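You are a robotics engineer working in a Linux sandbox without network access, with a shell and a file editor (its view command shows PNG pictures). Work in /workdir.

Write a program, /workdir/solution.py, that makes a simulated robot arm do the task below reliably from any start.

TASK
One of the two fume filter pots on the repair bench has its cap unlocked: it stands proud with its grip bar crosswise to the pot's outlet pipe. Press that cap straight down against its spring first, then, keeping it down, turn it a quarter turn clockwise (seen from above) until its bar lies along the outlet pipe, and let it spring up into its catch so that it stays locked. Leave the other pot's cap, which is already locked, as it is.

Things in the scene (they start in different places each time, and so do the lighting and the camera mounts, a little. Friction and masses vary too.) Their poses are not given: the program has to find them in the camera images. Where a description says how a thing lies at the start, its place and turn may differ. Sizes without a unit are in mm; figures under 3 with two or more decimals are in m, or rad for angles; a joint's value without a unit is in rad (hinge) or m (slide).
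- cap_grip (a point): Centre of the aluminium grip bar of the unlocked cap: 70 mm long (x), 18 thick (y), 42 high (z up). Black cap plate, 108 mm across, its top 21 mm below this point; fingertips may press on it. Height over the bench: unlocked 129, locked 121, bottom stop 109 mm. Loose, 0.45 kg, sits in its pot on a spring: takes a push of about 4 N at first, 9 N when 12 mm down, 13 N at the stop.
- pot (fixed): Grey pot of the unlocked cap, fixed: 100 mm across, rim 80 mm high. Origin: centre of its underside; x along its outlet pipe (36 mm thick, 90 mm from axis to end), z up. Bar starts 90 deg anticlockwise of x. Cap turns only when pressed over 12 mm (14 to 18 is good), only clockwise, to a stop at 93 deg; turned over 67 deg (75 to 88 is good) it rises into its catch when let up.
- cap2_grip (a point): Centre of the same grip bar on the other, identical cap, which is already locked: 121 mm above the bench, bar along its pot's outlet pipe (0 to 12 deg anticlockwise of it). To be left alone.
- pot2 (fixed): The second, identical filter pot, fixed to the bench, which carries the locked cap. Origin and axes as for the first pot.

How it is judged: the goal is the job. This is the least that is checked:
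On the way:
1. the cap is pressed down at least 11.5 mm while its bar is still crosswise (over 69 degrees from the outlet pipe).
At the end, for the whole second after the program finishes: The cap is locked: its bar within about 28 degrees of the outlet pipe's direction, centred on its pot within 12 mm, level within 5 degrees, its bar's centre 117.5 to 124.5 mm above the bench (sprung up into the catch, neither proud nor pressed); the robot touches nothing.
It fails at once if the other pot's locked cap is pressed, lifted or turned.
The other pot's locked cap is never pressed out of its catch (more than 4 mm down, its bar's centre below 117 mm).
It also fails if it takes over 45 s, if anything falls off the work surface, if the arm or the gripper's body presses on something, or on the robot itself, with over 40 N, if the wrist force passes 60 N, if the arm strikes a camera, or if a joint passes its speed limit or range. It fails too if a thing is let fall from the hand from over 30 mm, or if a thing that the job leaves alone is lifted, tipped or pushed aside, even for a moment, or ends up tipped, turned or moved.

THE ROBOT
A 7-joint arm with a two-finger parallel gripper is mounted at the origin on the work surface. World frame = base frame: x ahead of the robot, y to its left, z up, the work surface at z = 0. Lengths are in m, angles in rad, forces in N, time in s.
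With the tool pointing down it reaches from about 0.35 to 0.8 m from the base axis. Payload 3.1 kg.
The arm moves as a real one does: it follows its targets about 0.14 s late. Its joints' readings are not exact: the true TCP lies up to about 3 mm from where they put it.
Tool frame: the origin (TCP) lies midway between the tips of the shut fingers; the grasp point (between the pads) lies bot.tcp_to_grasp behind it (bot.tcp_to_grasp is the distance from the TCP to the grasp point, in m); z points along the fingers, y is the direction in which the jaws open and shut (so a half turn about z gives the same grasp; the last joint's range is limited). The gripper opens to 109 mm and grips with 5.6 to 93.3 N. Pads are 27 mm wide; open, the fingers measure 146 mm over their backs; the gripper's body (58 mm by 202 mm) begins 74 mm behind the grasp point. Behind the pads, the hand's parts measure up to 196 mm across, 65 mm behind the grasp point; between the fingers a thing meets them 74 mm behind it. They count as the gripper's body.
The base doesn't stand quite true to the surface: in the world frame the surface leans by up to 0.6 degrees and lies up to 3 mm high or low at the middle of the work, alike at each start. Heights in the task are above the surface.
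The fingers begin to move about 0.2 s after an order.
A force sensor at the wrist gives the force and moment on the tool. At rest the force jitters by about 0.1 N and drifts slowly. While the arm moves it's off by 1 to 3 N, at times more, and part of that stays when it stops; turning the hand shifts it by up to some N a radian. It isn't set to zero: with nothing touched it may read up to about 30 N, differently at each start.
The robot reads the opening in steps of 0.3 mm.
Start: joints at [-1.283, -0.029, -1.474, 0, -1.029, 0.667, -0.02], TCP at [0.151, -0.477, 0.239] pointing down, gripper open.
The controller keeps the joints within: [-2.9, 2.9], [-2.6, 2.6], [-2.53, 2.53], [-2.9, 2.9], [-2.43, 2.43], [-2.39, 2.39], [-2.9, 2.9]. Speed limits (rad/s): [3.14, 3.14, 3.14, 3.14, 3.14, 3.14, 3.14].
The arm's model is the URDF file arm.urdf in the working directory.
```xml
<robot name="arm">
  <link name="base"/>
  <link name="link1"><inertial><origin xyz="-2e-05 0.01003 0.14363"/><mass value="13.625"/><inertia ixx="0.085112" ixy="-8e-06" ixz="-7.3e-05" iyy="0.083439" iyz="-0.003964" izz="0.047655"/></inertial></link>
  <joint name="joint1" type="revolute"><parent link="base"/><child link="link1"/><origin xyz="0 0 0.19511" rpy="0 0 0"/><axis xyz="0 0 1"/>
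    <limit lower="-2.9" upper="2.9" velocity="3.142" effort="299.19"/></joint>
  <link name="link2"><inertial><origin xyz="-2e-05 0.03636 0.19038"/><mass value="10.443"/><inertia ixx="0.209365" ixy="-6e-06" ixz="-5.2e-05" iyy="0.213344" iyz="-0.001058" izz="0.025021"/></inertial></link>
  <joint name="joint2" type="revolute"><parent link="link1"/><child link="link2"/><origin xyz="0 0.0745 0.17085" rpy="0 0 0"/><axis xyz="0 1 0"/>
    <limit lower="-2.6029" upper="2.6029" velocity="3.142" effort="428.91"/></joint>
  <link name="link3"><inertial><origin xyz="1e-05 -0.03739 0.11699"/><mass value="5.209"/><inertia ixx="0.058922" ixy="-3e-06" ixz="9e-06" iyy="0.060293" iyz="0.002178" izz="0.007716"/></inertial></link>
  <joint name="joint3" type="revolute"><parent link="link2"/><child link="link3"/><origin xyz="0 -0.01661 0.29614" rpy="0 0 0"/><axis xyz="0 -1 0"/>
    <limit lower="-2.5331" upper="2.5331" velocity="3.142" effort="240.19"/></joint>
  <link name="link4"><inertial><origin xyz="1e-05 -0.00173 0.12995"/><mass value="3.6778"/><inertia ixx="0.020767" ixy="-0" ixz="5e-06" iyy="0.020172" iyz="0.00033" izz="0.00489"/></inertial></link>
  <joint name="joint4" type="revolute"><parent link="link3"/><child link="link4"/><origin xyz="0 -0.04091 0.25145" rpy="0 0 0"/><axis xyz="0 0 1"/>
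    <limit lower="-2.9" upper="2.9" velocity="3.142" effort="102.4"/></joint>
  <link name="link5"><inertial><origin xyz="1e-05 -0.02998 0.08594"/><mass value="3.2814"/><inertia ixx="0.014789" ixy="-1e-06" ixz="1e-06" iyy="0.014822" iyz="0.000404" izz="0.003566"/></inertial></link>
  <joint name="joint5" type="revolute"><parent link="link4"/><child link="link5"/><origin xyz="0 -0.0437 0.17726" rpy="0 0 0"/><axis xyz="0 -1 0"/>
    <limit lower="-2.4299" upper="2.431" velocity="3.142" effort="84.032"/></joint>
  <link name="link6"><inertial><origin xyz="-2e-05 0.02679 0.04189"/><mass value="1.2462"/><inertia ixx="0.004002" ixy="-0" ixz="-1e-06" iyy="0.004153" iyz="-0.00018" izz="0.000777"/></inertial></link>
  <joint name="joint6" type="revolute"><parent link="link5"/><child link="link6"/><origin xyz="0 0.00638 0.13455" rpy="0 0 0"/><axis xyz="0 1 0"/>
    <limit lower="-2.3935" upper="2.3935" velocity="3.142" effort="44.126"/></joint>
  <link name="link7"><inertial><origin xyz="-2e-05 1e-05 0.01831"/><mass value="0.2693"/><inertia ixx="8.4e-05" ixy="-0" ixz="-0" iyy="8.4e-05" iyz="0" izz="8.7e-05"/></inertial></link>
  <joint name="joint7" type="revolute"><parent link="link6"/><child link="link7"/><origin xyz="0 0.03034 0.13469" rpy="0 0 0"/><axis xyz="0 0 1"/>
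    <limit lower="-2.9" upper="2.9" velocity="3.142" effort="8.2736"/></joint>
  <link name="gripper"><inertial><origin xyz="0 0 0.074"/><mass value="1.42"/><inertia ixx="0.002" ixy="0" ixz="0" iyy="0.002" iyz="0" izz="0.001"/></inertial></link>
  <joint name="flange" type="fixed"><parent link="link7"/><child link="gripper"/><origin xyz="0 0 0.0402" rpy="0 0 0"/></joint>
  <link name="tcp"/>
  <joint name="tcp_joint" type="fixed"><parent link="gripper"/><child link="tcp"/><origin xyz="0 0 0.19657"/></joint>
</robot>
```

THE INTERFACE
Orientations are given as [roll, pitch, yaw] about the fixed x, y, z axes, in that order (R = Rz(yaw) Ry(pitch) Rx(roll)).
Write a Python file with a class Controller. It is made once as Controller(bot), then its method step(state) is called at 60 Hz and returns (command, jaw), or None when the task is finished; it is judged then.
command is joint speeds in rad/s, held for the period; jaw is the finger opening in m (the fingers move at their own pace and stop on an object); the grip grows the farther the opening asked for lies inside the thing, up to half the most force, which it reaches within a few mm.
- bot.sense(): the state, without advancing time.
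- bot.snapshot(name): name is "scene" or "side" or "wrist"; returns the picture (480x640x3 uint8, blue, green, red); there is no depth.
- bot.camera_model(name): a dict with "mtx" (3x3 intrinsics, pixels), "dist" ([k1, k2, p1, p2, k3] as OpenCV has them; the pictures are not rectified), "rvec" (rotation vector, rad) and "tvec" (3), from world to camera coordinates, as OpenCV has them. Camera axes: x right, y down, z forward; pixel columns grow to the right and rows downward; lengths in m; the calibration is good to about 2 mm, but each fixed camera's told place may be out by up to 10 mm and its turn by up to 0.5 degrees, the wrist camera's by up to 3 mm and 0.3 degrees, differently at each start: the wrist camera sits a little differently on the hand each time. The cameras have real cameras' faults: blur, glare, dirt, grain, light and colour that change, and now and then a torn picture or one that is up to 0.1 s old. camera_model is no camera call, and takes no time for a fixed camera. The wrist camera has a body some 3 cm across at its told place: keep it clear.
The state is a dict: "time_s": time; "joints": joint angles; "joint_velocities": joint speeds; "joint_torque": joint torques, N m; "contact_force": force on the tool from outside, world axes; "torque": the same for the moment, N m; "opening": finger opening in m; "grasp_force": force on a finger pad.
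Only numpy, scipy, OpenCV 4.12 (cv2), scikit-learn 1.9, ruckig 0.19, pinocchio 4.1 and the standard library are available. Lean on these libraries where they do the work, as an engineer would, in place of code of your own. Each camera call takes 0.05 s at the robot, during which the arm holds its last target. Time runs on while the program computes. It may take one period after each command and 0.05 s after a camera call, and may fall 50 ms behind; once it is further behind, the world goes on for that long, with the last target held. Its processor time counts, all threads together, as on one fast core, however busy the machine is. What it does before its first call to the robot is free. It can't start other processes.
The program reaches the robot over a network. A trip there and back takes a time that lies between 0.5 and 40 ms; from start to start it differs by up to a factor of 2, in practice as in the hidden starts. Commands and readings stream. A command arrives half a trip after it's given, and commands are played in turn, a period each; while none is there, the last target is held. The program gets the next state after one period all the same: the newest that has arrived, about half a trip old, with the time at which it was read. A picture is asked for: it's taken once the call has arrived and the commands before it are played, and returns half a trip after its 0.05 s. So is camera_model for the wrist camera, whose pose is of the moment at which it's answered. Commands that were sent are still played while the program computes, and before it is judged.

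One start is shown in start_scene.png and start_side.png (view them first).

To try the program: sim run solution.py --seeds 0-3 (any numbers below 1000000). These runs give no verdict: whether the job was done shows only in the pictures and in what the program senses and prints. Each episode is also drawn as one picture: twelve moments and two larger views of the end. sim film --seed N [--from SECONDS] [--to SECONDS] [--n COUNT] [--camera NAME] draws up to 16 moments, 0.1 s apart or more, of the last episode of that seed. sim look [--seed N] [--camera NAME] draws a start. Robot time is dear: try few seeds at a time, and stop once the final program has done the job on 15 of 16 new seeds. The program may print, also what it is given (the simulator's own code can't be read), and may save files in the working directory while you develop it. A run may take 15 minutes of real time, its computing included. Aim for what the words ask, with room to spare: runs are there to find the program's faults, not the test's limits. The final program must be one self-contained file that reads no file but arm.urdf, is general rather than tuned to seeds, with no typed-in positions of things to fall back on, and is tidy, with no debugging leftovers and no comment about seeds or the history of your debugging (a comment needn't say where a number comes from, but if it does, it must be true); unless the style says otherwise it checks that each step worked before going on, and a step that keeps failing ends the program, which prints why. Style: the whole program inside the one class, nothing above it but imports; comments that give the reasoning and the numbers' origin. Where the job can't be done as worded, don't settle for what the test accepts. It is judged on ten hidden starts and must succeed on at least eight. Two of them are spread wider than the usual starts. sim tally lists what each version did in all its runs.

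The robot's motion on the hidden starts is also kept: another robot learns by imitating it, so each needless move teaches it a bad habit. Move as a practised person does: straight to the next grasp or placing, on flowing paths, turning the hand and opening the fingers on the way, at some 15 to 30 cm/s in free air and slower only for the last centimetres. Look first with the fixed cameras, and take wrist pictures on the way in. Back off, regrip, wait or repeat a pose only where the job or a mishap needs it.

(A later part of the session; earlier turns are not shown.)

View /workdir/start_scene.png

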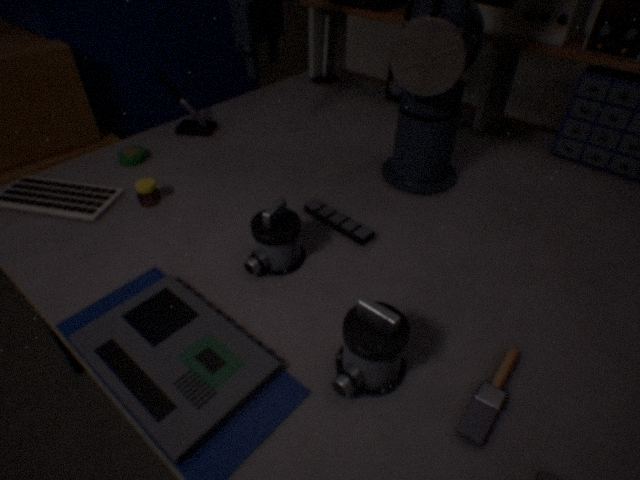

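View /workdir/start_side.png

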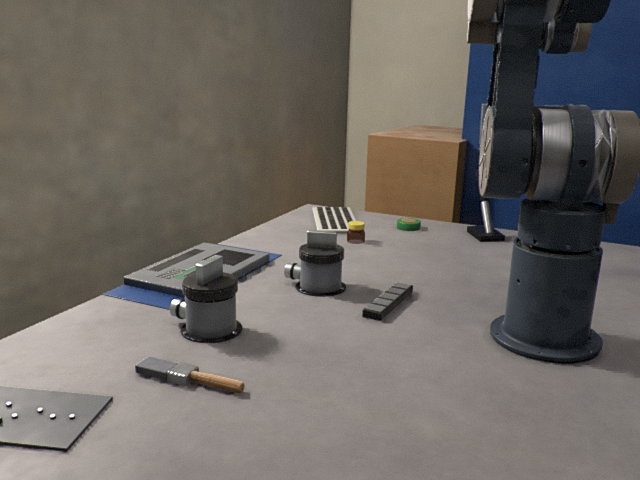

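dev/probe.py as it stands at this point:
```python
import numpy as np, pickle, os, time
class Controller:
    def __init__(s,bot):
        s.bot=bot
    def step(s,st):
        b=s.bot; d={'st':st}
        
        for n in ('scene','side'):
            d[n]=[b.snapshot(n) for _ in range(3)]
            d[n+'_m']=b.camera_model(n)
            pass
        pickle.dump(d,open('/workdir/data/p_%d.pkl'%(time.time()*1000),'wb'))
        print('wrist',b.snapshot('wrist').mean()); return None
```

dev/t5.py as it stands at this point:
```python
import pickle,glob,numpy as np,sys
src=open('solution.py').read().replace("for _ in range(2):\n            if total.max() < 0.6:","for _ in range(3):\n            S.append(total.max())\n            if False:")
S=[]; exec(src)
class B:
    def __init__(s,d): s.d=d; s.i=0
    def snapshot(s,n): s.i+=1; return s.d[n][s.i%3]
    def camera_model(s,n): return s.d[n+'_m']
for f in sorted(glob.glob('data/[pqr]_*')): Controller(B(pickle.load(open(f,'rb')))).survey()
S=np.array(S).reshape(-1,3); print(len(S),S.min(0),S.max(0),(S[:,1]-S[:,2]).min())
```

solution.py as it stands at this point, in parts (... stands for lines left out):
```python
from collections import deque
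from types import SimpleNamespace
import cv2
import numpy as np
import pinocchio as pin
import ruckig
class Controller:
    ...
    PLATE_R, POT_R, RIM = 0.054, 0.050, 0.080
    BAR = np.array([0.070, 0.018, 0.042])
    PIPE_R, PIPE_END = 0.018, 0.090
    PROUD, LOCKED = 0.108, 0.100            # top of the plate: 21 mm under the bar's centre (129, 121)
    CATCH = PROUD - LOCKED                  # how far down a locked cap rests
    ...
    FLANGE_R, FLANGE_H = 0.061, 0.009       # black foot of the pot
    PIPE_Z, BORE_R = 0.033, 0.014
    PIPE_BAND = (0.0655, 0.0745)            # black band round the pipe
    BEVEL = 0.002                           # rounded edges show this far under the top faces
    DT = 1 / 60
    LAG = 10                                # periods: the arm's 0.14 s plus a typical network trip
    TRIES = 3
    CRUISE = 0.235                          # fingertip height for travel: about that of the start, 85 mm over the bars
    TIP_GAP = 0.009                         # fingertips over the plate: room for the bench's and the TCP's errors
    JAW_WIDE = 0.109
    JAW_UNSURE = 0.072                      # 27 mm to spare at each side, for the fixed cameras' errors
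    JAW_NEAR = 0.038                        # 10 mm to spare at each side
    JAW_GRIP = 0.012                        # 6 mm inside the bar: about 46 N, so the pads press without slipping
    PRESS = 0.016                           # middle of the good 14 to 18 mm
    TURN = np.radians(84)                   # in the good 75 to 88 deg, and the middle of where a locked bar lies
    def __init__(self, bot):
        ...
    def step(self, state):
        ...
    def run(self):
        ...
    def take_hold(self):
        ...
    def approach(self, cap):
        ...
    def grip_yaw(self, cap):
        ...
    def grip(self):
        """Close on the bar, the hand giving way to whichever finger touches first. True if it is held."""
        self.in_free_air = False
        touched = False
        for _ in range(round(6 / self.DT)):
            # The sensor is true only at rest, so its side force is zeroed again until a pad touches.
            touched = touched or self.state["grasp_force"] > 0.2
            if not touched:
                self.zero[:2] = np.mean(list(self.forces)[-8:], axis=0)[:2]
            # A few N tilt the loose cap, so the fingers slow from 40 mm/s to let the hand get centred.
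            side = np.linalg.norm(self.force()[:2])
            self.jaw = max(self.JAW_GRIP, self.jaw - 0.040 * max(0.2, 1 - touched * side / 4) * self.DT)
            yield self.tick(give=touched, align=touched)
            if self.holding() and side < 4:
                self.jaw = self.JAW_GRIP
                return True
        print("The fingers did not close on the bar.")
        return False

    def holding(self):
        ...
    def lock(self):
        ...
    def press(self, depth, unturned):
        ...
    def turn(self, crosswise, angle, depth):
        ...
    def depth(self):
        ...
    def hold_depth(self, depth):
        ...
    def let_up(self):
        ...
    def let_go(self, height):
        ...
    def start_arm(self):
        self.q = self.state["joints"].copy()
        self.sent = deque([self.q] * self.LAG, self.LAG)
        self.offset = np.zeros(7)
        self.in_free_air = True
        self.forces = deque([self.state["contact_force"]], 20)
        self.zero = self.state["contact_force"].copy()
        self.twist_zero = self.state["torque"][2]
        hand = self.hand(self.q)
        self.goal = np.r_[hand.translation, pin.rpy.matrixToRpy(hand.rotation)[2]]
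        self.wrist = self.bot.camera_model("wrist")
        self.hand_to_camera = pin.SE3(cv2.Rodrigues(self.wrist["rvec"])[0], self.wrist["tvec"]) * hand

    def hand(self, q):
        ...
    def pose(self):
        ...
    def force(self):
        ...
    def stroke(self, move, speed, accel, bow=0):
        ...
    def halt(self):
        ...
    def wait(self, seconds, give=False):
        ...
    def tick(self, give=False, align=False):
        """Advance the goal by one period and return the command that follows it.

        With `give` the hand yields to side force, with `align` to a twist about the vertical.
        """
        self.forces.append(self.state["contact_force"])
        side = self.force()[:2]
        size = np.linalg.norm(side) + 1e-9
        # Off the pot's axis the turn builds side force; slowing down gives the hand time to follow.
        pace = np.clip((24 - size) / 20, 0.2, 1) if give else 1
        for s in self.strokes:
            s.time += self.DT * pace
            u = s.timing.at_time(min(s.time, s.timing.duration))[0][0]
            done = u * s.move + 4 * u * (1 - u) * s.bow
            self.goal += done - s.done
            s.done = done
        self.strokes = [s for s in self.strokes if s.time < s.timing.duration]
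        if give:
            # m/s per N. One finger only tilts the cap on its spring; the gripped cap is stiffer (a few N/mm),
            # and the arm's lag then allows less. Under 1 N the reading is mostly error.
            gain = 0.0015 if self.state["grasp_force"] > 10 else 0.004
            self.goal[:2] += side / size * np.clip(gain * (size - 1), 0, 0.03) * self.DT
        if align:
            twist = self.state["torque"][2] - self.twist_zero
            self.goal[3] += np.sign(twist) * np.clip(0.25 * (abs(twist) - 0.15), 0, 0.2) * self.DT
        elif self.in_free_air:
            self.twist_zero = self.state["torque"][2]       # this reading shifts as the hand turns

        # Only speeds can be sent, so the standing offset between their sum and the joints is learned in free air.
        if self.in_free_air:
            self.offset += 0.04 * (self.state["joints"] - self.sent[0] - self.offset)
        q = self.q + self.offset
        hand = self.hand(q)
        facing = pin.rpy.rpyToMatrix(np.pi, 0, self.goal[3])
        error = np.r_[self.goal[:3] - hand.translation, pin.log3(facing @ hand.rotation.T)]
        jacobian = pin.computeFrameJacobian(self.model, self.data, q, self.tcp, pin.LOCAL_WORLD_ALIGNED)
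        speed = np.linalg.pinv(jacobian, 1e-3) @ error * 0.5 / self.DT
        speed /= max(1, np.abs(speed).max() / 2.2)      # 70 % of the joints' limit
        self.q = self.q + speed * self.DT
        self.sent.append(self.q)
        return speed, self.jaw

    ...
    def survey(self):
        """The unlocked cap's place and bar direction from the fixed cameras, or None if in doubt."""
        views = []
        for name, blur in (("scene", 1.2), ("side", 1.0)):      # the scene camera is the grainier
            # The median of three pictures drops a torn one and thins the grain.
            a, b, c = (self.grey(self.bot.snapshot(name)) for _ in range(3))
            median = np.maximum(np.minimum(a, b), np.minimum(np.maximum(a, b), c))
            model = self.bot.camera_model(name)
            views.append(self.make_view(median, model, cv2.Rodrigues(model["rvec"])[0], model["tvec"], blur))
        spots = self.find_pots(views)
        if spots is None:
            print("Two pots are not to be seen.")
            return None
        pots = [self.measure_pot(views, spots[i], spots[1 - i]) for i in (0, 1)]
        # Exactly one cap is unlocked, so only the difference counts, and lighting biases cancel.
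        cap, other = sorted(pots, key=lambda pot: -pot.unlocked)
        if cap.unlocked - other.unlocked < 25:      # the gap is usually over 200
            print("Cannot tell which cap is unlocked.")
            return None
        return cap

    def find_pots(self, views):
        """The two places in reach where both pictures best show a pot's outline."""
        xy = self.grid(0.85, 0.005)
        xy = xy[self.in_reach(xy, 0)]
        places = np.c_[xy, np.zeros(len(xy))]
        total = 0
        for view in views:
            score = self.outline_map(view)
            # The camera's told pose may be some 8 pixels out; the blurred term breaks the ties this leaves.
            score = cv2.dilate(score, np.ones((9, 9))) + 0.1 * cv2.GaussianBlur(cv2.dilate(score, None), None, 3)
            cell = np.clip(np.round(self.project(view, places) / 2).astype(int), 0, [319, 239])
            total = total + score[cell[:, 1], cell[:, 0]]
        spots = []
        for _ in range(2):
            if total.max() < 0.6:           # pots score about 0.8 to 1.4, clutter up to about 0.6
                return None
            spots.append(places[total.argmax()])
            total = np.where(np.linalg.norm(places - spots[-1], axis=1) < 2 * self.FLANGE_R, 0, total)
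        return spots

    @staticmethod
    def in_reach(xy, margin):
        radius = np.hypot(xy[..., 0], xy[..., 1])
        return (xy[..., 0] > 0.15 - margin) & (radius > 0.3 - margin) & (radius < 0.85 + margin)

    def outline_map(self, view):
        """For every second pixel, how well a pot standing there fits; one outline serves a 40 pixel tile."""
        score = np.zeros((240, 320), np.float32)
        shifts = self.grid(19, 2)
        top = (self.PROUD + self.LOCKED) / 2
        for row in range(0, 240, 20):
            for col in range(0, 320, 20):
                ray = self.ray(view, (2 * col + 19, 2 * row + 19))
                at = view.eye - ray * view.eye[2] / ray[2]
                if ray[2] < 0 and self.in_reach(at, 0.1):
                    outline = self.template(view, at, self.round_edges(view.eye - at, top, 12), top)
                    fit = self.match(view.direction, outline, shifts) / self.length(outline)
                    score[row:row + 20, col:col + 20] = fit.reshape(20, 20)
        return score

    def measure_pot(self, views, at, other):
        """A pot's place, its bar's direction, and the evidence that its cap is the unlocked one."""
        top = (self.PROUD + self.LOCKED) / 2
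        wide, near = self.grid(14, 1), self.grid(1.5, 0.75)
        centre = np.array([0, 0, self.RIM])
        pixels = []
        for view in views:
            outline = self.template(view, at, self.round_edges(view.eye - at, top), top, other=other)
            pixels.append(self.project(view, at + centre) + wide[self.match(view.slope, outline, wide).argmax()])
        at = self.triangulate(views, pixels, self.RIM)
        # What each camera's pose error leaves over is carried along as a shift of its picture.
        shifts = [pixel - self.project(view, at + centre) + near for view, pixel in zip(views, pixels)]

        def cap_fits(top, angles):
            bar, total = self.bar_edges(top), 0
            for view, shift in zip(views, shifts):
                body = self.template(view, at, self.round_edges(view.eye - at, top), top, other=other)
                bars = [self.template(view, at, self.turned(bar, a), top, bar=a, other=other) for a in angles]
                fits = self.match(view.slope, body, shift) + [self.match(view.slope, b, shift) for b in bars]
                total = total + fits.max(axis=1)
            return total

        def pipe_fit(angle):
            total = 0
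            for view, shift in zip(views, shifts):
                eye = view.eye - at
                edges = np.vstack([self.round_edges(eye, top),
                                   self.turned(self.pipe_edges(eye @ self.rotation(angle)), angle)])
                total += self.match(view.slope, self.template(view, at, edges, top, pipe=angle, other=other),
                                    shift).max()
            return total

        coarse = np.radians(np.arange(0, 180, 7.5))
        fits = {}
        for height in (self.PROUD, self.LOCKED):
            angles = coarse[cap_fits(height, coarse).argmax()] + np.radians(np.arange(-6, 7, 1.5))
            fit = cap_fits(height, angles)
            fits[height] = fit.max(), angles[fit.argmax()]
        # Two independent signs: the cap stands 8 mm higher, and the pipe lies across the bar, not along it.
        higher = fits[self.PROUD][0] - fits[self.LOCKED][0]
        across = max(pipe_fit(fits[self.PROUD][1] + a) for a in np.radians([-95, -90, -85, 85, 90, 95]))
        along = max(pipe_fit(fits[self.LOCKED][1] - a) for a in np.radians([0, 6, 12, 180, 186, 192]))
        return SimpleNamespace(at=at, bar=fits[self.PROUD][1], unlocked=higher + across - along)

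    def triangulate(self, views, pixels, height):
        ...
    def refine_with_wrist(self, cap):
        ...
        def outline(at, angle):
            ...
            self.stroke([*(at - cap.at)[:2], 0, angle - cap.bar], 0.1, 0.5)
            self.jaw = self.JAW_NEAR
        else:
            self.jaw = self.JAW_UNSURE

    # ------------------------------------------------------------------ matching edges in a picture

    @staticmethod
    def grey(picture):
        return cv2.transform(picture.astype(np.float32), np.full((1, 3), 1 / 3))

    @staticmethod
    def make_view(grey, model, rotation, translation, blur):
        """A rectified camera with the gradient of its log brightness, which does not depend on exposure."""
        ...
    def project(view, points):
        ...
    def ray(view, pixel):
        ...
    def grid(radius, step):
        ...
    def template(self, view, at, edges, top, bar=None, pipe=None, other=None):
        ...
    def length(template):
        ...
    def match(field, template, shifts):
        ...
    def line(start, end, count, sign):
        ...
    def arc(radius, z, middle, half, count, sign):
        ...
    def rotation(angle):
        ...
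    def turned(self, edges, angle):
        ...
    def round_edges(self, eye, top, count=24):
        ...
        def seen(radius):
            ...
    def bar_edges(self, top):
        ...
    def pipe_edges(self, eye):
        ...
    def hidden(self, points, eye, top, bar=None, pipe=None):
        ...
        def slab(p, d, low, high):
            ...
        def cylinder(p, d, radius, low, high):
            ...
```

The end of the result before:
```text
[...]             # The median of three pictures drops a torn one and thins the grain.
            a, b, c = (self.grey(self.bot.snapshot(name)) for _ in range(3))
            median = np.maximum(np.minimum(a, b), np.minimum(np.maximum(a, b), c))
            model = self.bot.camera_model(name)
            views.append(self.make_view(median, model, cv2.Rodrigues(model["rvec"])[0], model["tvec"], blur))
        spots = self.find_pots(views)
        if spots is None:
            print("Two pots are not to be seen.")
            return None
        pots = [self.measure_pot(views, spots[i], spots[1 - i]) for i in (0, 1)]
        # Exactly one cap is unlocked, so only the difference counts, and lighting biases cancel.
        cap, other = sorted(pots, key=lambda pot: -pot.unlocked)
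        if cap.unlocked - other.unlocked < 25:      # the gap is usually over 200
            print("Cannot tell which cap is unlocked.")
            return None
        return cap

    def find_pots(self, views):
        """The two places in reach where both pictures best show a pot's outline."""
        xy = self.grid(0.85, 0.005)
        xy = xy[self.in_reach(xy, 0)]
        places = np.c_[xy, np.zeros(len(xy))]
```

```bash
cd /workdir; python - <<'E'
s=open('solution.py').read()
s=s.replace('''        self.wrist = self.bot.camera_model("wrist")
''','''        self.lean = pin.log3(hand.rotation @ pin.rpy.rpyToMatrix(np.pi, 0, self.goal[3]).T)
        self.wrist = self.bot.camera_model("wrist")
''').replace('''        facing = pin.rpy.rpyToMatrix(np.pi, 0, self.goal[3])
''','''        self.lean *= 0.96                               # the start's slight lean fades out without a twitch
        facing = pin.exp3(self.lean) @ pin.rpy.rpyToMatrix(np.pi, 0, self.goal[3])
''').replace("# The sensor is true only at rest, so its side force is zeroed again until a pad touches.","# The sensor is steadier at rest, so its side force is zeroed again until a pad touches.")
open('solution.py','w').write(s)
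E
sim run solution.py --seeds 2001-2008 | grep -v -e printed
```

```text
seed 2001: ran (12.19 s, 0.27 s of it while the program computed)
  peaks (forces smoothed over 0.04 s; joint_speed as a share of its limit): {'wrist_N': 11.25, 'joint_speed': 0.36}
    The cap is locked.
seed 2002: ran (12.08 s, 0.24 s of it while the program computed)
  peaks (forces smoothed over 0.04 s; joint_speed as a share of its limit): {'wrist_N': 10.49, 'joint_speed': 0.36}
    The cap is locked.
seed 2003: ran (12.21 s, 0.23 s of it while the program computed)
  peaks (forces smoothed over 0.04 s; joint_speed as a share of its limit): {'wrist_N': 10.92, 'joint_speed': 0.36}
    The cap is locked.
seed 2004: ran (13.4 s, 0.53 s of it while the program computed)
  peaks (forces smoothed over 0.04 s; joint_speed as a share of its limit): {'wrist_N': 10.84, 'joint_speed': 0.36}
    Two pots are not to be seen.
    Two pots are not to be seen.
    The cap is locked.
seed 2005: ran (13.96 s, 0.24 s of it while the program computed)
  peaks (forces smoothed over 0.04 s; joint_speed as a share of its limit): {'wrist_N': 12.73, 'joint_speed': 0.36}
    The cap is locked.
seed 2006: ran (13.26 s, 0.27 s of it while the program computed)
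  peaks (forces smoothed over 0.04 s; joint_speed as a share of its limit): {'wrist_N': 10.06, 'joint_speed': 0.36}
    The cap is locked.
seed 2007: ran (11.57 s, 0.24 s of it while the program computed)
  peaks (forces smoothed over 0.04 s; joint_speed as a share of its limit): {'wrist_N': 10.27, 'joint_speed': 0.36}
    The cap is locked.
seed 2008: ran (12.18 s, 0.28 s of it while the program computed)
  peaks (forces smoothed over 0.04 s; joint_speed as a share of its limit): {'wrist_N': 10.46, 'joint_speed': 0.36}
    The cap is locked.
seed 2001 drawn, picture: /workdir/pics/film_60_2001.png
seed 2002 drawn, picture: /workdir/pics/film_60_2002.png
seed 2003 drawn, picture: /workdir/pics/film_60_2003.png
seed 2004 drawn, picture: /workdir/pics/film_60_2004.png
seed 2005 drawn, picture: /workdir/pics/film_60_2005.png
seed 2006 drawn, picture: /workdir/pics/film_60_2006.png
seed 2007 drawn, picture: /workdir/pics/film_60_2007.png
seed 2008 drawn, picture: /workdir/pics/film_60_2008.png
8 run
```

```bash
cd /workdir; sim run dev/probe.py --seeds 2004 >/dev/null; cat > dev/t6.py <<'E'
import pickle,glob,numpy as np,cv2,sys
sys.path.insert(0,'.'); from solution import Controller
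d=pickle.load(open(sorted(glob.glob('data/p_*'))[-1],'rb')); c=Controller(None); R=[]
for n,b in (('scene',1.2),('side',1.)):
    g=np.median([c.grey(i) for i in d[n]],0); m=d[n+'_m']; v=c.make_view(g,m,cv2.Rodrigues(m['rvec'])[0],m['tvec'],b); s=c.outline_map(v); print(s.max(),g.mean())
    R.append(np.hstack([np.clip(g/np.median(g)*110,0,255),cv2.resize(np.clip(s*350,0,255),(640,480))]))
cv2.imwrite('data/z.png',cv2.resize(np.vstack(R).astype('uint8'),None,fx=1.4,fy=1.4))
E
python dev/t6.py
```

View /workdir/data/z.png

```text
0.5536842 32.65909
0.53236645 92.31821
```

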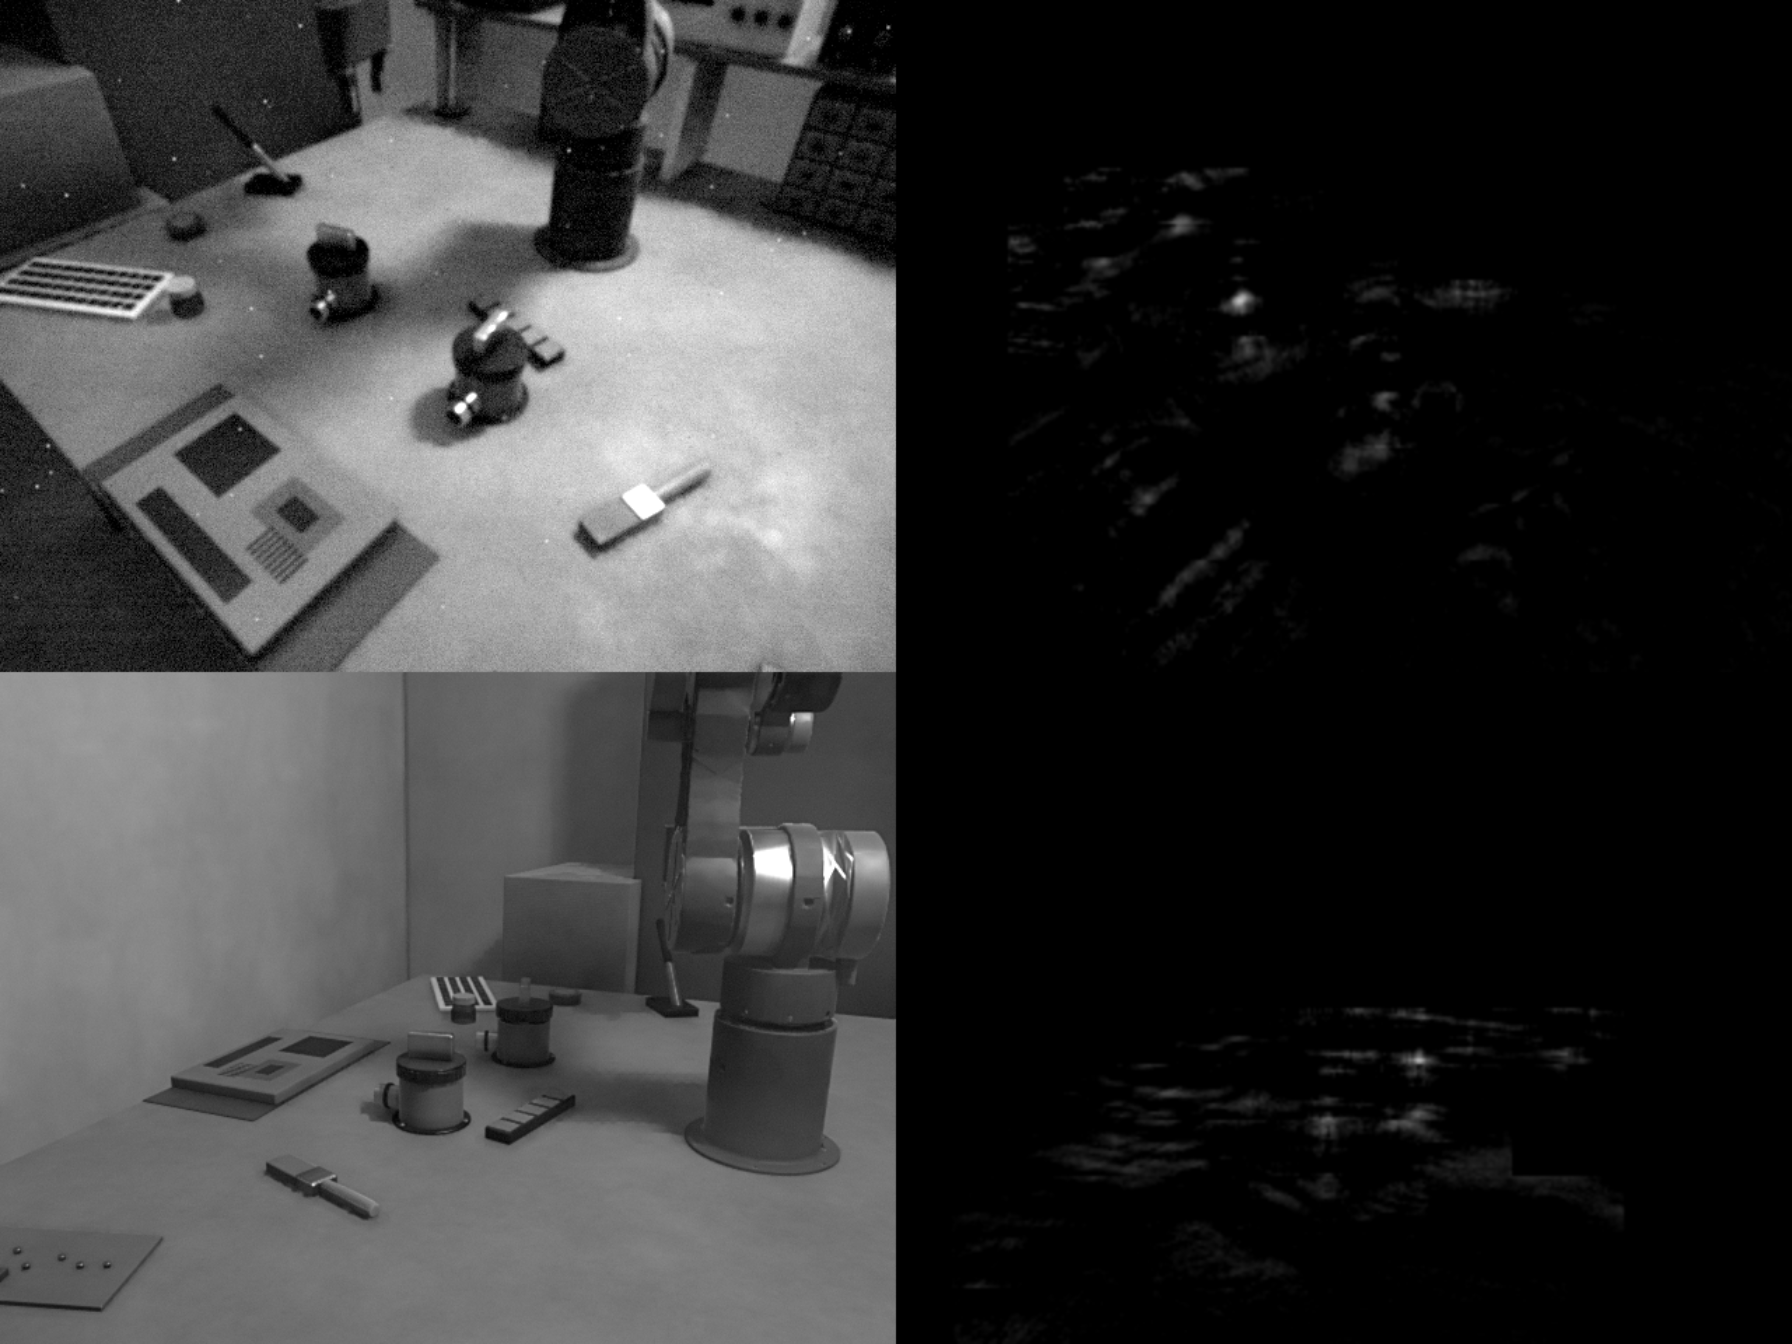

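```bash
cd /workdir; cat > dev/t7.py <<'E'
import pickle,glob,numpy as np,cv2,sys,time
np.set_printoptions(precision=2,suppress=True,linewidth=200)
src=open('solution.py').read().replace("for _ in range(2):\n            if total.max() < 0.6:","for _ in range(6):\n            S.append(total.max())\n            if False:")
exec(src); seen=set(); out=[]
for f in sorted(glob.glob('data/[pqr]_*')):
    d=pickle.load(open(f,'rb')); k=tuple(d['scene_m']['rvec'])
    if k in seen: continue
    seen.add(k); c=Controller(None); V=[]; S=[]
    for n,b in (('scene',1.2),('side',1.)):
        g=np.median([c.grey(i) for i in d[n][:3]],0); m=d[n+'_m']; V.append(c.make_view(g,m,cv2.Rodrigues(m['rvec'])[0],m['tvec'],b))
    sp=c.find_pots(V); A=[];B=[]; t=time.process_time()
    for at in sp:
        a=0;bb=0;top=.104
        for v in V:
            wide=c.grid(14,1); o=c.template(v,at,c.round_edges(v.eye-at,top),top); m=c.match(v.direction,o,wide)/c.length(o); sh=wide[m.argmax()]+c.grid(2,1)
            r=[]
            for h in (.1,.108):
                o=c.template(v,at,c.round_edges(v.eye-at,h),h); r.append(c.match(v.direction,o,sh).max()/c.length(o))
            a+=max(r); bar=c.bar_edges(top)
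            T=[c.template(v,at,c.turned(bar,x),top,bar=x) for x in np.radians(np.arange(0,180,15))]
            bb=bb+np.array([c.match(v.direction,x,sh).max()/c.length(x) for x in T])
        A.append(a);B.append(bb.max())
    A=np.array(A);B=np.array(B);S=np.array(S)
    out.append([[x[:2].min(),x[2:].max()] for x in (S,A,B,A+B)]); print(S,A,B,round(time.process_time()-t,2))
o=np.array(out); print(o[:,:,0].min(0),o[:,:,1].max(0),(o[:,:,0]-o[:,:,1]).min(0))
E
python dev/t7.py
```

```text
[1.24 1.03 0.58 0.47 0.39 0.38] [1.29 1.17 0.62 0.47 0.37 0.39] [0.85 1.   0.53 0.58 0.67 0.22] 0.09
[1.03 1.03 0.38 0.36 0.35 0.33] [1.03 1.05 0.34 0.32 0.35 0.36] [1.06 0.93 0.54 0.27 0.47 0.27] 0.12
[1.31 1.18 0.58 0.42 0.36 0.35] [1.33 1.11 0.49 0.39 0.36 0.36] [1.   0.78 0.42 0.26 0.46 0.29] 0.12
[1.2  1.18 0.49 0.44 0.38 0.35] [1.23 1.28 0.65 0.43 0.39 0.33] [0.86 0.77 0.42 0.63 0.45 0.27] 0.12
[1.23 0.92 0.46 0.44 0.39 0.38] [1.31 1.07 0.46 0.43 0.39 0.36] [0.91 1.14 0.37 0.46 0.37 0.52] 0.13
[1.01 0.98 0.41 0.4  0.37 0.37] [1.25 1.18 0.38 0.4  0.36 0.37] [0.72 0.96 0.4  0.48 0.51 0.55] 0.12
[1.09 1.05 0.43 0.41 0.4  0.36] [1.14 1.07 0.45 0.39 0.41 0.35] [0.72 0.99 0.55 0.43 0.4  0.32] 0.13
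[1.28 1.18 0.43 0.38 0.38 0.34] [1.21 1.28 0.42 0.38 0.43 0.4 ] [0.95 0.87 0.55 0.62 0.46 0.23] 0.13
[1.14 1.05 0.42 0.42 0.41 0.4 ] [1.14 1.17 0.4  0.42 0.41 0.37] [0.9  0.92 0.29 0.35 0.4  0.35] 0.12
[1.34 1.16 0.44 0.36 0.35 0.34] [1.33 1.19 0.49 0.35 0.34 0.35] [0.93 0.82 0.41 0.45 0.56 0.29] 0.13
[1.09 1.08 0.46 0.41 0.4  0.4 ] [1.22 1.07 0.5  0.45 0.5  0.44] [0.65 1.2  0.47 0.53 0.53 0.38] 0.13
[1.22 0.99 0.45 0.41 0.39 0.39] [1.19 1.12 0.43 0.4  0.37 0.42] [0.99 1.06 0.59 0.5  0.35 0.39] 0.13
[1.32 0.95 0.41 0.4  0.38 0.34] [1.25 1.29 0.42 0.45 0.37 0.4 ] [0.83 0.95 0.32 0.47 0.48 0.45] 0.13
[0.93 0.89 0.49 0.45 0.39 0.39] [1.03 1.1  0.46 0.45 0.61 0.41] [0.98 0.94 0.38 0.33 0.52 0.52] 0.13
[1.22 0.99 0.49 0.42 0.4  0.38] [1.26 1.02 0.49 0.42 0.36 0.41] [0.87 1.05 0.38 0.38 0.48 0.33] 0.13
[0.98 0.84 0.49 0.43 0.42 0.42] [1.01 0.86 0.52 0.43 0.48 0.67] [0.74 1.15 0.38 0.51 0.35 0.71] 0.13
[1.18 1.   0.51 0.45 0.44 0.43] [1.14 1.17 0.47 0.46 0.46 0.44] [1.08 1.05 0.41 0.46 0.4  0.72] 0.13
[1.26 1.05 0.39 0.37 0.36 0.36] [1.27 1.22 0.45 0.34 0.37 0.33] [0.93 0.98 0.75 0.4  0.54 0.42] 0.13
[0.95 0.95 0.4  0.35 0.35 0.33] [0.95 1.12 0.37 0.37 0.34 0.28] [0.72 1.   0.67 0.38 0.24 0.32] 0.13
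[1.26 1.09 0.46 0.4  0.39 0.39] [1.18 1.1  0.45 0.36 0.46 0.36] [0.91 1.11 0.59 0.35 0.38 0.47] 0.13
[1.02 0.95 0.49 0.42 0.4  0.38] [1.11 1.   0.52 0.45 0.33 0.42] [1.1  0.74 0.49 0.59 0.46 0.26] 0.13
[1.17 1.12 0.49 0.47 0.44 0.43] [1.15 1.18 0.47 0.41 0.41 0.53] [1.04 0.9  0.59 0.43 0.55 0.42] 0.13
[1.14 0.59 0.52 0.5  0.45 0.44] [1.22 1.02 0.5  0.55 0.4  0.44] [0.65 0.89 0.5  0.48 0.8  0.55] 0.11
[1.19 1.04 0.43 0.41 0.39 0.35] [1.23 1.07 0.43 0.39 0.51 0.38] [0.9  0.98 0.34 0.36 0.53 0.4 ] 0.08
[1.34 1.29 0.46 0.37 0.35 0.33] [1.29 1.23 0.42 0.38 0.37 0.3 ] [0.9  0.85 0.54 0.46 0.27 0.44] 0.07
[0.99 0.97 0.46 0.44 0.4  0.39] [1.07 1.05 0.48 0.44 0.39 0.44] [1.05 0.85 0.4  0.24 0.4  0.53] 0.15
[0.97 0.93 0.47 0.46 0.46 0.38] [0.95 0.96 0.46 0.49 0.46 0.38] [1.05 0.93 0.51 0.95 0.26 0.39] 0.11
[1.2  1.18 0.44 0.4  0.36 0.35] [1.18 1.14 0.48 0.43 0.36 0.38] [0.76 0.95 0.41 0.49 0.3  0.47] 0.14
[1.12 0.81 0.39 0.39 0.38 0.38] [1.13 1.02 0.37 0.41 0.41 0.41] [0.99 0.88 0.5  0.3  0.4  0.57] 0.11
[1.09 1.04 0.49 0.46 0.44 0.43] [1.08 1.18 0.45 0.43 0.31 0.36] [0.9  0.94 0.47 0.52 0.55 0.57] 0.14
[1.2  1.03 0.38 0.38 0.36 0.36] [1.23 1.3  0.35 0.45 0.36 0.34] [1.01 0.79 0.33 0.45 0.37 0.37] 0.14
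[1.21 1.14 0.4  0.39 0.39 0.37] [1.22 1.17 0.42 0.35 0.38 0.35] [0.87 0.97 0.3  0.77 0.43 0.39] 0.08
[1.23 0.9  0.39 0.38 0.36 0.35] [1.21 1.03 0.37 0.38 0.31 0.34] [0.96 0.85 0.33 0.66 0.61 0.29] 0.08
[0.59 0.86 0.65 1.67] [0.58 0.67 0.95 1.44] [ 0.07  0.19 -0.15  0.38]
```

```bash
cd /workdir; python - <<'E'
s=open('solution.py').read()
a=s.index("        spots = []\n"); b=s.index("    @staticmethod\n    def in_reach")
s=s[:a]+'''        # The map is rough, so it only draws up a shortlist.
        spots = []
        for _ in range(6):
            spots.append(places[total.argmax()])
            total = np.where(np.linalg.norm(places - spots[-1], axis=1) < 2 * self.FLANGE_R, 0, total)
        likeness = np.array([self.pot_likeness(views, at) for at in spots])
        best = np.argsort(-likeness)[:2]
        if likeness[best[1]] < 1.3:         # pots score about 2, most clutter about 1
            return None
        return [spots[i] for i in best]

    def pot_likeness(self, views, at):
        """How well the outline for just this place fits, plus a bar at one angle in all views."""
        top = (self.PROUD + self.LOCKED) / 2
        wide, bar = self.grid(14, 1), self.bar_edges(top)
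        body, bars = 0, 0
        for view in views:
            outline = self.template(view, at, self.round_edges(view.eye - at, top), top)
            fit = self.match(view.direction, outline, wide) / self.length(outline)
            body += fit.max()
            near = wide[fit.argmax()] + self.grid(2, 1)
            shapes = [self.template(view, at, self.turned(bar, a), top, bar=a) for a in np.radians(range(0, 180, 15))]
            bars += np.array([self.match(view.direction, shape, near).max() / self.length(shape) for shape in shapes])
        return body + bars.max()

'''+s[b:]
a=s.index("    def outline_map"); b=s.index("    def measure_pot")
s=s[:a]+'''    def outline_map(self, view):
        """For every second pixel, how well a pot standing there fits. One outline serves a tile of 40 by 20 pixels."""
        score = np.zeros((240, 320), np.float32)
        shifts = self.grid(19, 2)
        shifts = shifts[np.abs(shifts[:, 1]) < 10]
        top = (self.PROUD + self.LOCKED) / 2
        for row in range(0, 240, 10):
            for col in range(0, 320, 20):
                ray = self.ray(view, (2 * col + 19, 2 * row + 9))
                at = view.eye - ray * view.eye[2] / ray[2]
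                if ray[2] < 0 and self.in_reach(at, 0.1):
                    outline = self.template(view, at, self.round_edges(view.eye - at, top, 12), top)
                    fit = self.match(view.direction, outline, shifts) / self.length(outline)
                    score[row:row + 10, col:col + 20] = fit.reshape(10, 20)
        return score

'''+s[b:]
s=s.replace('''        if cap.unlocked - other.unlocked < 25:      # the gap is usually over 200
''','''        if cap.unlocked < max(other.unlocked + 25, -50):        # typically 150 if unlocked, -300 if locked
''').replace("# Exactly one cap is unlocked, so only the difference counts, and lighting biases cancel.","# Exactly one cap is unlocked, so it is the one with the stronger evidence.")
open('solution.py','w').write(s)
E
awk 'length>120' solution.py
cat > dev/t8.py <<'E'
import pickle,glob,numpy as np,cv2,sys,time
np.set_printoptions(precision=2,suppress=True,linewidth=200)
src=open('solution.py').read().replace("        best = np.argsort(-likeness)[:2]","        best = np.argsort(-likeness)[:2]; S.append(np.r_[np.sort(likeness)[::-1][:3],best.max()])").replace("        if cap.unlocked < max","        U.append([cap.unlocked,other.unlocked])\n        if cap.unlocked < max")
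exec(src); rng=np.random.default_rng(0); ref={}
class B:
    def __init__(s,d,mode): s.d=d; s.i=0; s.mode=mode
    def snapshot(s,n):
        s.i+=1; im=s.d[n][s.i%3]
        if s.mode: im=np.clip(cv2.GaussianBlur(im,None,1.)*.6+8+rng.normal(0,4,im.shape),0,255).astype('uint8')
        return im
    def camera_model(s,n): return s.d[n+'_m']
for mode in (0,1):
    seen=set(); S=[];U=[];T=[];E=[]
    for f in sorted(glob.glob('data/[pqr]_*')):
        d=pickle.load(open(f,'rb')); k=tuple(d['scene_m']['rvec'])
        if k in seen: continue
        seen.add(k); t=time.process_time(); c=Controller(B(d,mode)).survey(); T.append(time.process_time()-t)
        if c is None: print('none',f); continue
        r=ref.setdefault(k,c); E.append([np.linalg.norm(c.at-r.at)*1e3,abs((np.degrees(c.bar-r.bar)+90)%180-90)])
    S=np.array(S);U=np.array(U); print(len(S),'like',S.min(0),S.mean(0),S.max(0),'gap',(S[:,1]-S[:,2]).min(),'U',U.min(0),U.mean(0),U.max(0),'t',np.mean(T),'diff',np.max(E,0))
E
OMP_NUM_THREADS=1 python dev/t8.py
```

```text
33 like [1.87 1.67 0.82 1.  ] [2.12 1.96 1.02 1.  ] [2.29 2.18 1.41 1.  ] gap 0.5006803274154663 U [  52.09 -502.33] [ 145.43 -259.27] [ 274.18 -127.28] t 0.5862961303939397 diff [0. 0.]
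33 like [1.59 1.47 0.77 1.  ] [1.88 1.72 0.94 1.  ] [2.06 1.93 1.39 1.  ] gap 0.17370235919952393 U [  19.82 -361.94] [  92.22 -172.42] [183.04 -68.14] t 0.7198445399393936 diff [2.23 3.  ]
```

```bash
cd /workdir; sed -i 's/-300 if locked/-250 if locked/' solution.py; sim run solution.py --seeds 3001-3008 | grep -v -e printed > dev/f1.txt; cat dev/f1.txt | grep -v drawn
```

```text
seed 3001: ran (12.82 s, 0.37 s of it while the program computed)
  peaks (forces smoothed over 0.04 s; joint_speed as a share of its limit): {'wrist_N': 11.01, 'joint_speed': 0.37}
    The cap is locked.
seed 3002: ran (11.68 s, 0.27 s of it while the program computed)
  peaks (forces smoothed over 0.04 s; joint_speed as a share of its limit): {'wrist_N': 10.17, 'joint_speed': 0.41}
    The cap is locked.
seed 3003: ran (13.41 s, 0.38 s of it while the program computed)
  peaks (forces smoothed over 0.04 s; joint_speed as a share of its limit): {'wrist_N': 10.6, 'joint_speed': 0.36}
    The cap is locked.
seed 3004: ran (13.62 s, 0.57 s of it while the program computed)
  peaks (forces smoothed over 0.04 s; joint_speed as a share of its limit): {'wrist_N': 11.78, 'joint_speed': 0.36}
    The cap is locked.
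seed 3005: ran (12.28 s, 0.3 s of it while the program computed)
  peaks (forces smoothed over 0.04 s; joint_speed as a share of its limit): {'wrist_N': 11.08, 'joint_speed': 0.36}
    The cap is locked.
seed 3006: ran (11.95 s, 0.34 s of it while the program computed)
  peaks (forces smoothed over 0.04 s; joint_speed as a share of its limit): {'wrist_N': 11.34, 'joint_speed': 0.36}
    The cap is locked.
seed 3007: ran (12.37 s, 0.35 s of it while the program computed)
  peaks (forces smoothed over 0.04 s; joint_speed as a share of its limit): {'wrist_N': 10.81, 'joint_speed': 0.36}
    The cap is locked.
seed 3008: ran (13.63 s, 0.28 s of it while the program computed)
  peaks (forces smoothed over 0.04 s; joint_speed as a share of its limit): {'wrist_N': 11.48, 'joint_speed': 0.36}
    The cap is locked.
8 run
```

```bash
cd /workdir; sim run solution.py --seeds 3009-3016 | grep -v -e printed > dev/f2.txt; grep -v drawn dev/f2.txt; python - <<'E'
import re,cv2,numpy as np
fs=re.findall(r'/workdir/pics/\S+png',open('dev/f1.txt').read()+open('dev/f2.txt').read())
R=[]
for f in fs:
    i=cv2.imread(f); w=i[725:1005,150:430]; s=cv2.resize(i[815:1015,730:980],(350,280)); t=np.hstack([w,s]); cv2.putText(t,f[-8:-4],(4,18),0,.6,(0,0,255),2); R.append(cv2.resize(t,None,fx=.78,fy=.78))
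cv2.imwrite('data/z.png',np.vstack([np.hstack(R[i:i+4]) for i in range(0,16,4)]))
E
sim tally solution.py | tail -20
```

View /workdir/data/z.png

```text
seed 3009: ran (12.9 s, 0.33 s of it while the program computed)
  peaks (forces smoothed over 0.04 s; joint_speed as a share of its limit): {'wrist_N': 10.69, 'joint_speed': 0.36}
    The cap is locked.
seed 3010: ran (12.29 s, 0.33 s of it while the program computed)
  peaks (forces smoothed over 0.04 s; joint_speed as a share of its limit): {'wrist_N': 9.79, 'joint_speed': 0.36}
    The cap is locked.
seed 3011: ran (13.49 s, 0.31 s of it while the program computed)
  peaks (forces smoothed over 0.04 s; joint_speed as a share of its limit): {'wrist_N': 12.31, 'joint_speed': 0.36}
    The cap is locked.
seed 3012: ran (12.54 s, 0.33 s of it while the program computed)
  peaks (forces smoothed over 0.04 s; joint_speed as a share of its limit): {'wrist_N': 11.23, 'joint_speed': 0.36}
    The cap is locked.
seed 3013: ran (12.07 s, 0.35 s of it while the program computed)
  peaks (forces smoothed over 0.04 s; joint_speed as a share of its limit): {'wrist_N': 10.45, 'joint_speed': 0.36}
    The cap is locked.
seed 3014: ran (12.38 s, 0.32 s of it while the program computed)
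  peaks (forces smoothed over 0.04 s; joint_speed as a share of its limit): {'wrist_N': 12.04, 'joint_speed': 0.36}
    The cap is locked.
seed 3015: ran (12.34 s, 0.33 s of it while the program computed)
  peaks (forces smoothed over 0.04 s; joint_speed as a share of its limit): {'wrist_N': 10.64, 'joint_speed': 0.36}
    The cap is locked.
seed 3016: ran (15.02 s, 0.33 s of it while the program computed)
  peaks (forces smoothed over 0.04 s; joint_speed as a share of its limit): {'wrist_N': 11.06, 'joint_speed': 0.37}
    The cap is locked.
8 run
version 1, dev/probe.py: 6 runs, on seeds 0-5; peak wrist force 0 N, highest fall 0 mm, largest shift of a thing to be left alone 0 mm
version 2, dev/probe2.py: 4 runs, on seeds 1-2,6-7; peak wrist force 1 N, highest fall 0 mm, largest shift of a thing to be left alone 0 mm
version 3, dev/probe.py: 17 runs, on seeds 10-25,2004; peak wrist force 0 N, highest fall 0 mm, largest shift of a thing to be left alone 0 mm
version 4, dev/run.py: 4 runs, on seeds 0-3; peak wrist force 12 N, highest fall 0 mm, largest shift of a thing to be left alone 0 mm
version 5, dev/run.py: 4 runs, on seeds 0,2-3,6; peak wrist force 17 N, highest fall 0 mm, largest shift of a thing to be left alone 0 mm
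version 6, dev/run.py: 4 runs, on seeds 0,2-3,6; peak wrist force 18 N, highest fall 0 mm, largest shift of a thing to be left alone 0 mm
version 7, dev/run.py: 2 runs, on seeds 2-3; peak wrist force 15 N, highest fall 0 mm, largest shift of a thing to be left alone 0 mm
version 8, dev/run.py: 8 runs, on seeds 100-107; peak wrist force 12 N, highest fall 0 mm, largest shift of a thing to be left alone 0 mm
version 9, dev/run.py: 2 runs, on seeds 100-101; peak wrist force 11 N, highest fall 0 mm, largest shift of a thing to be left alone 0 mm
version 10, dev/run.py: 2 runs, on seeds 12,20; peak wrist force 14 N, highest fall 0 mm, largest shift of a thing to be left alone 0 mm
version 11, solution.py: 8 runs, on seeds 2001-2008; peak wrist force 13 N, highest fall 0 mm, largest shift of a thing to be left alone 0 mm
version 12, solution.py as it stands: 16 runs, on seeds 3001-3016; peak wrist force 12 N, highest fall 0 mm, largest shift of a thing to be left alone 0 mm
```

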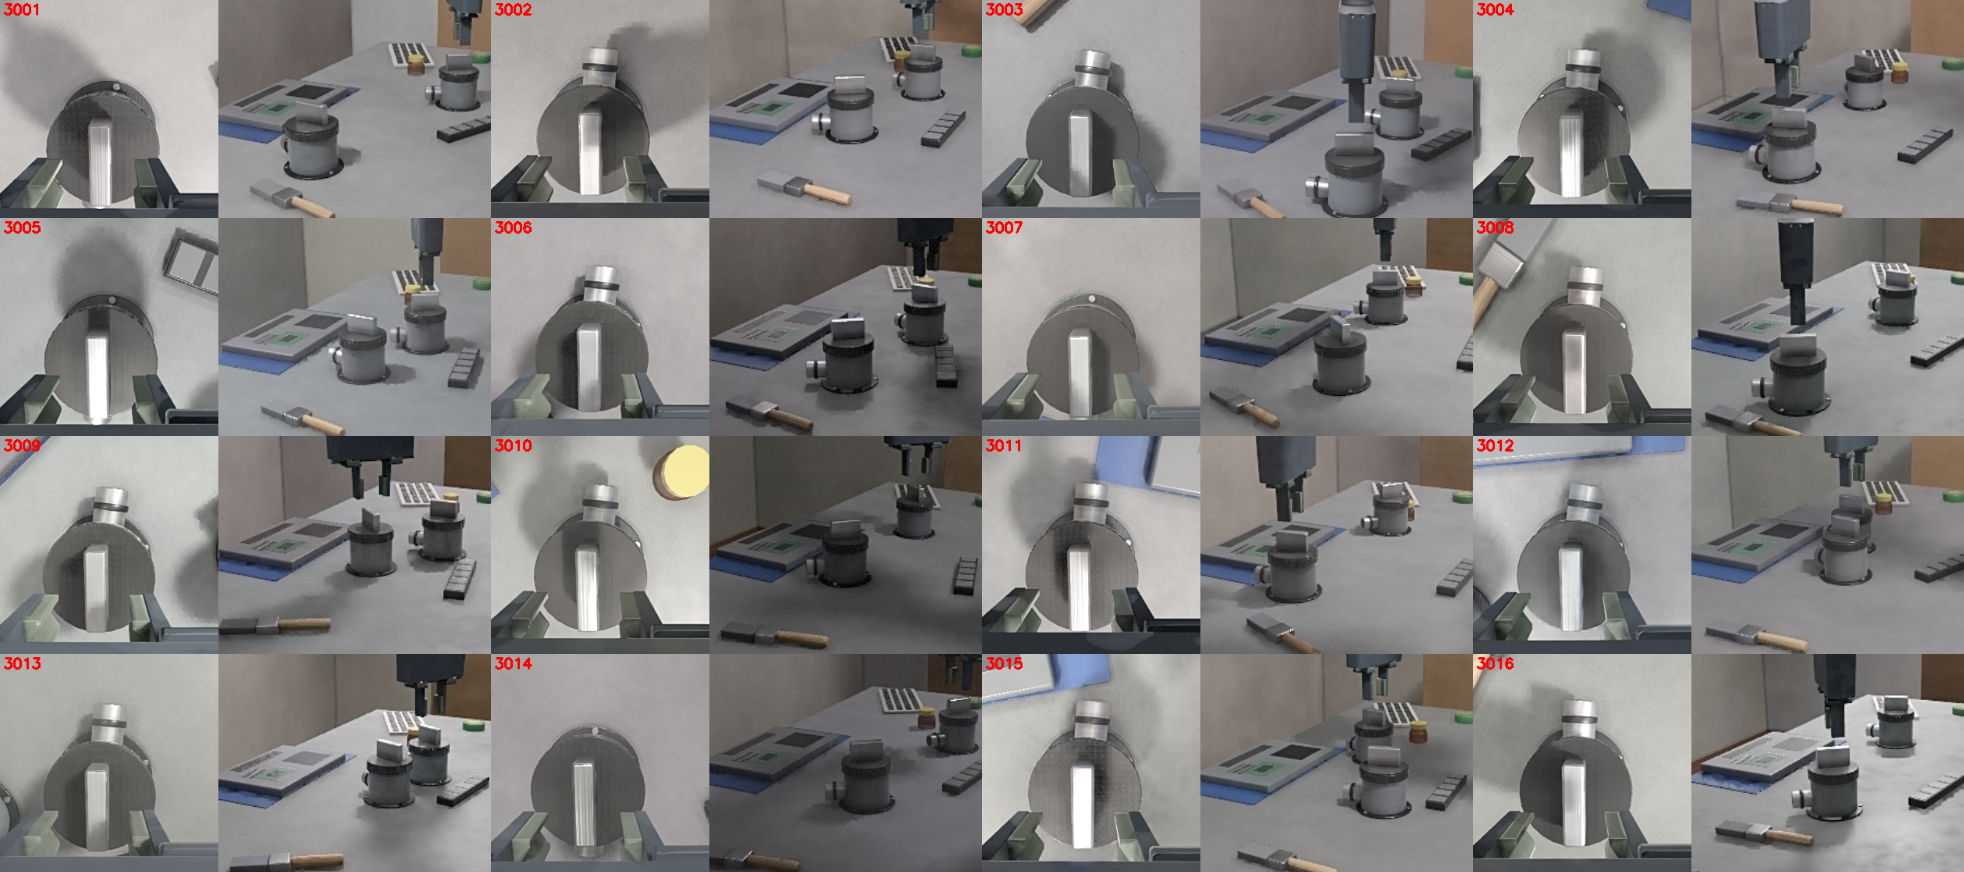

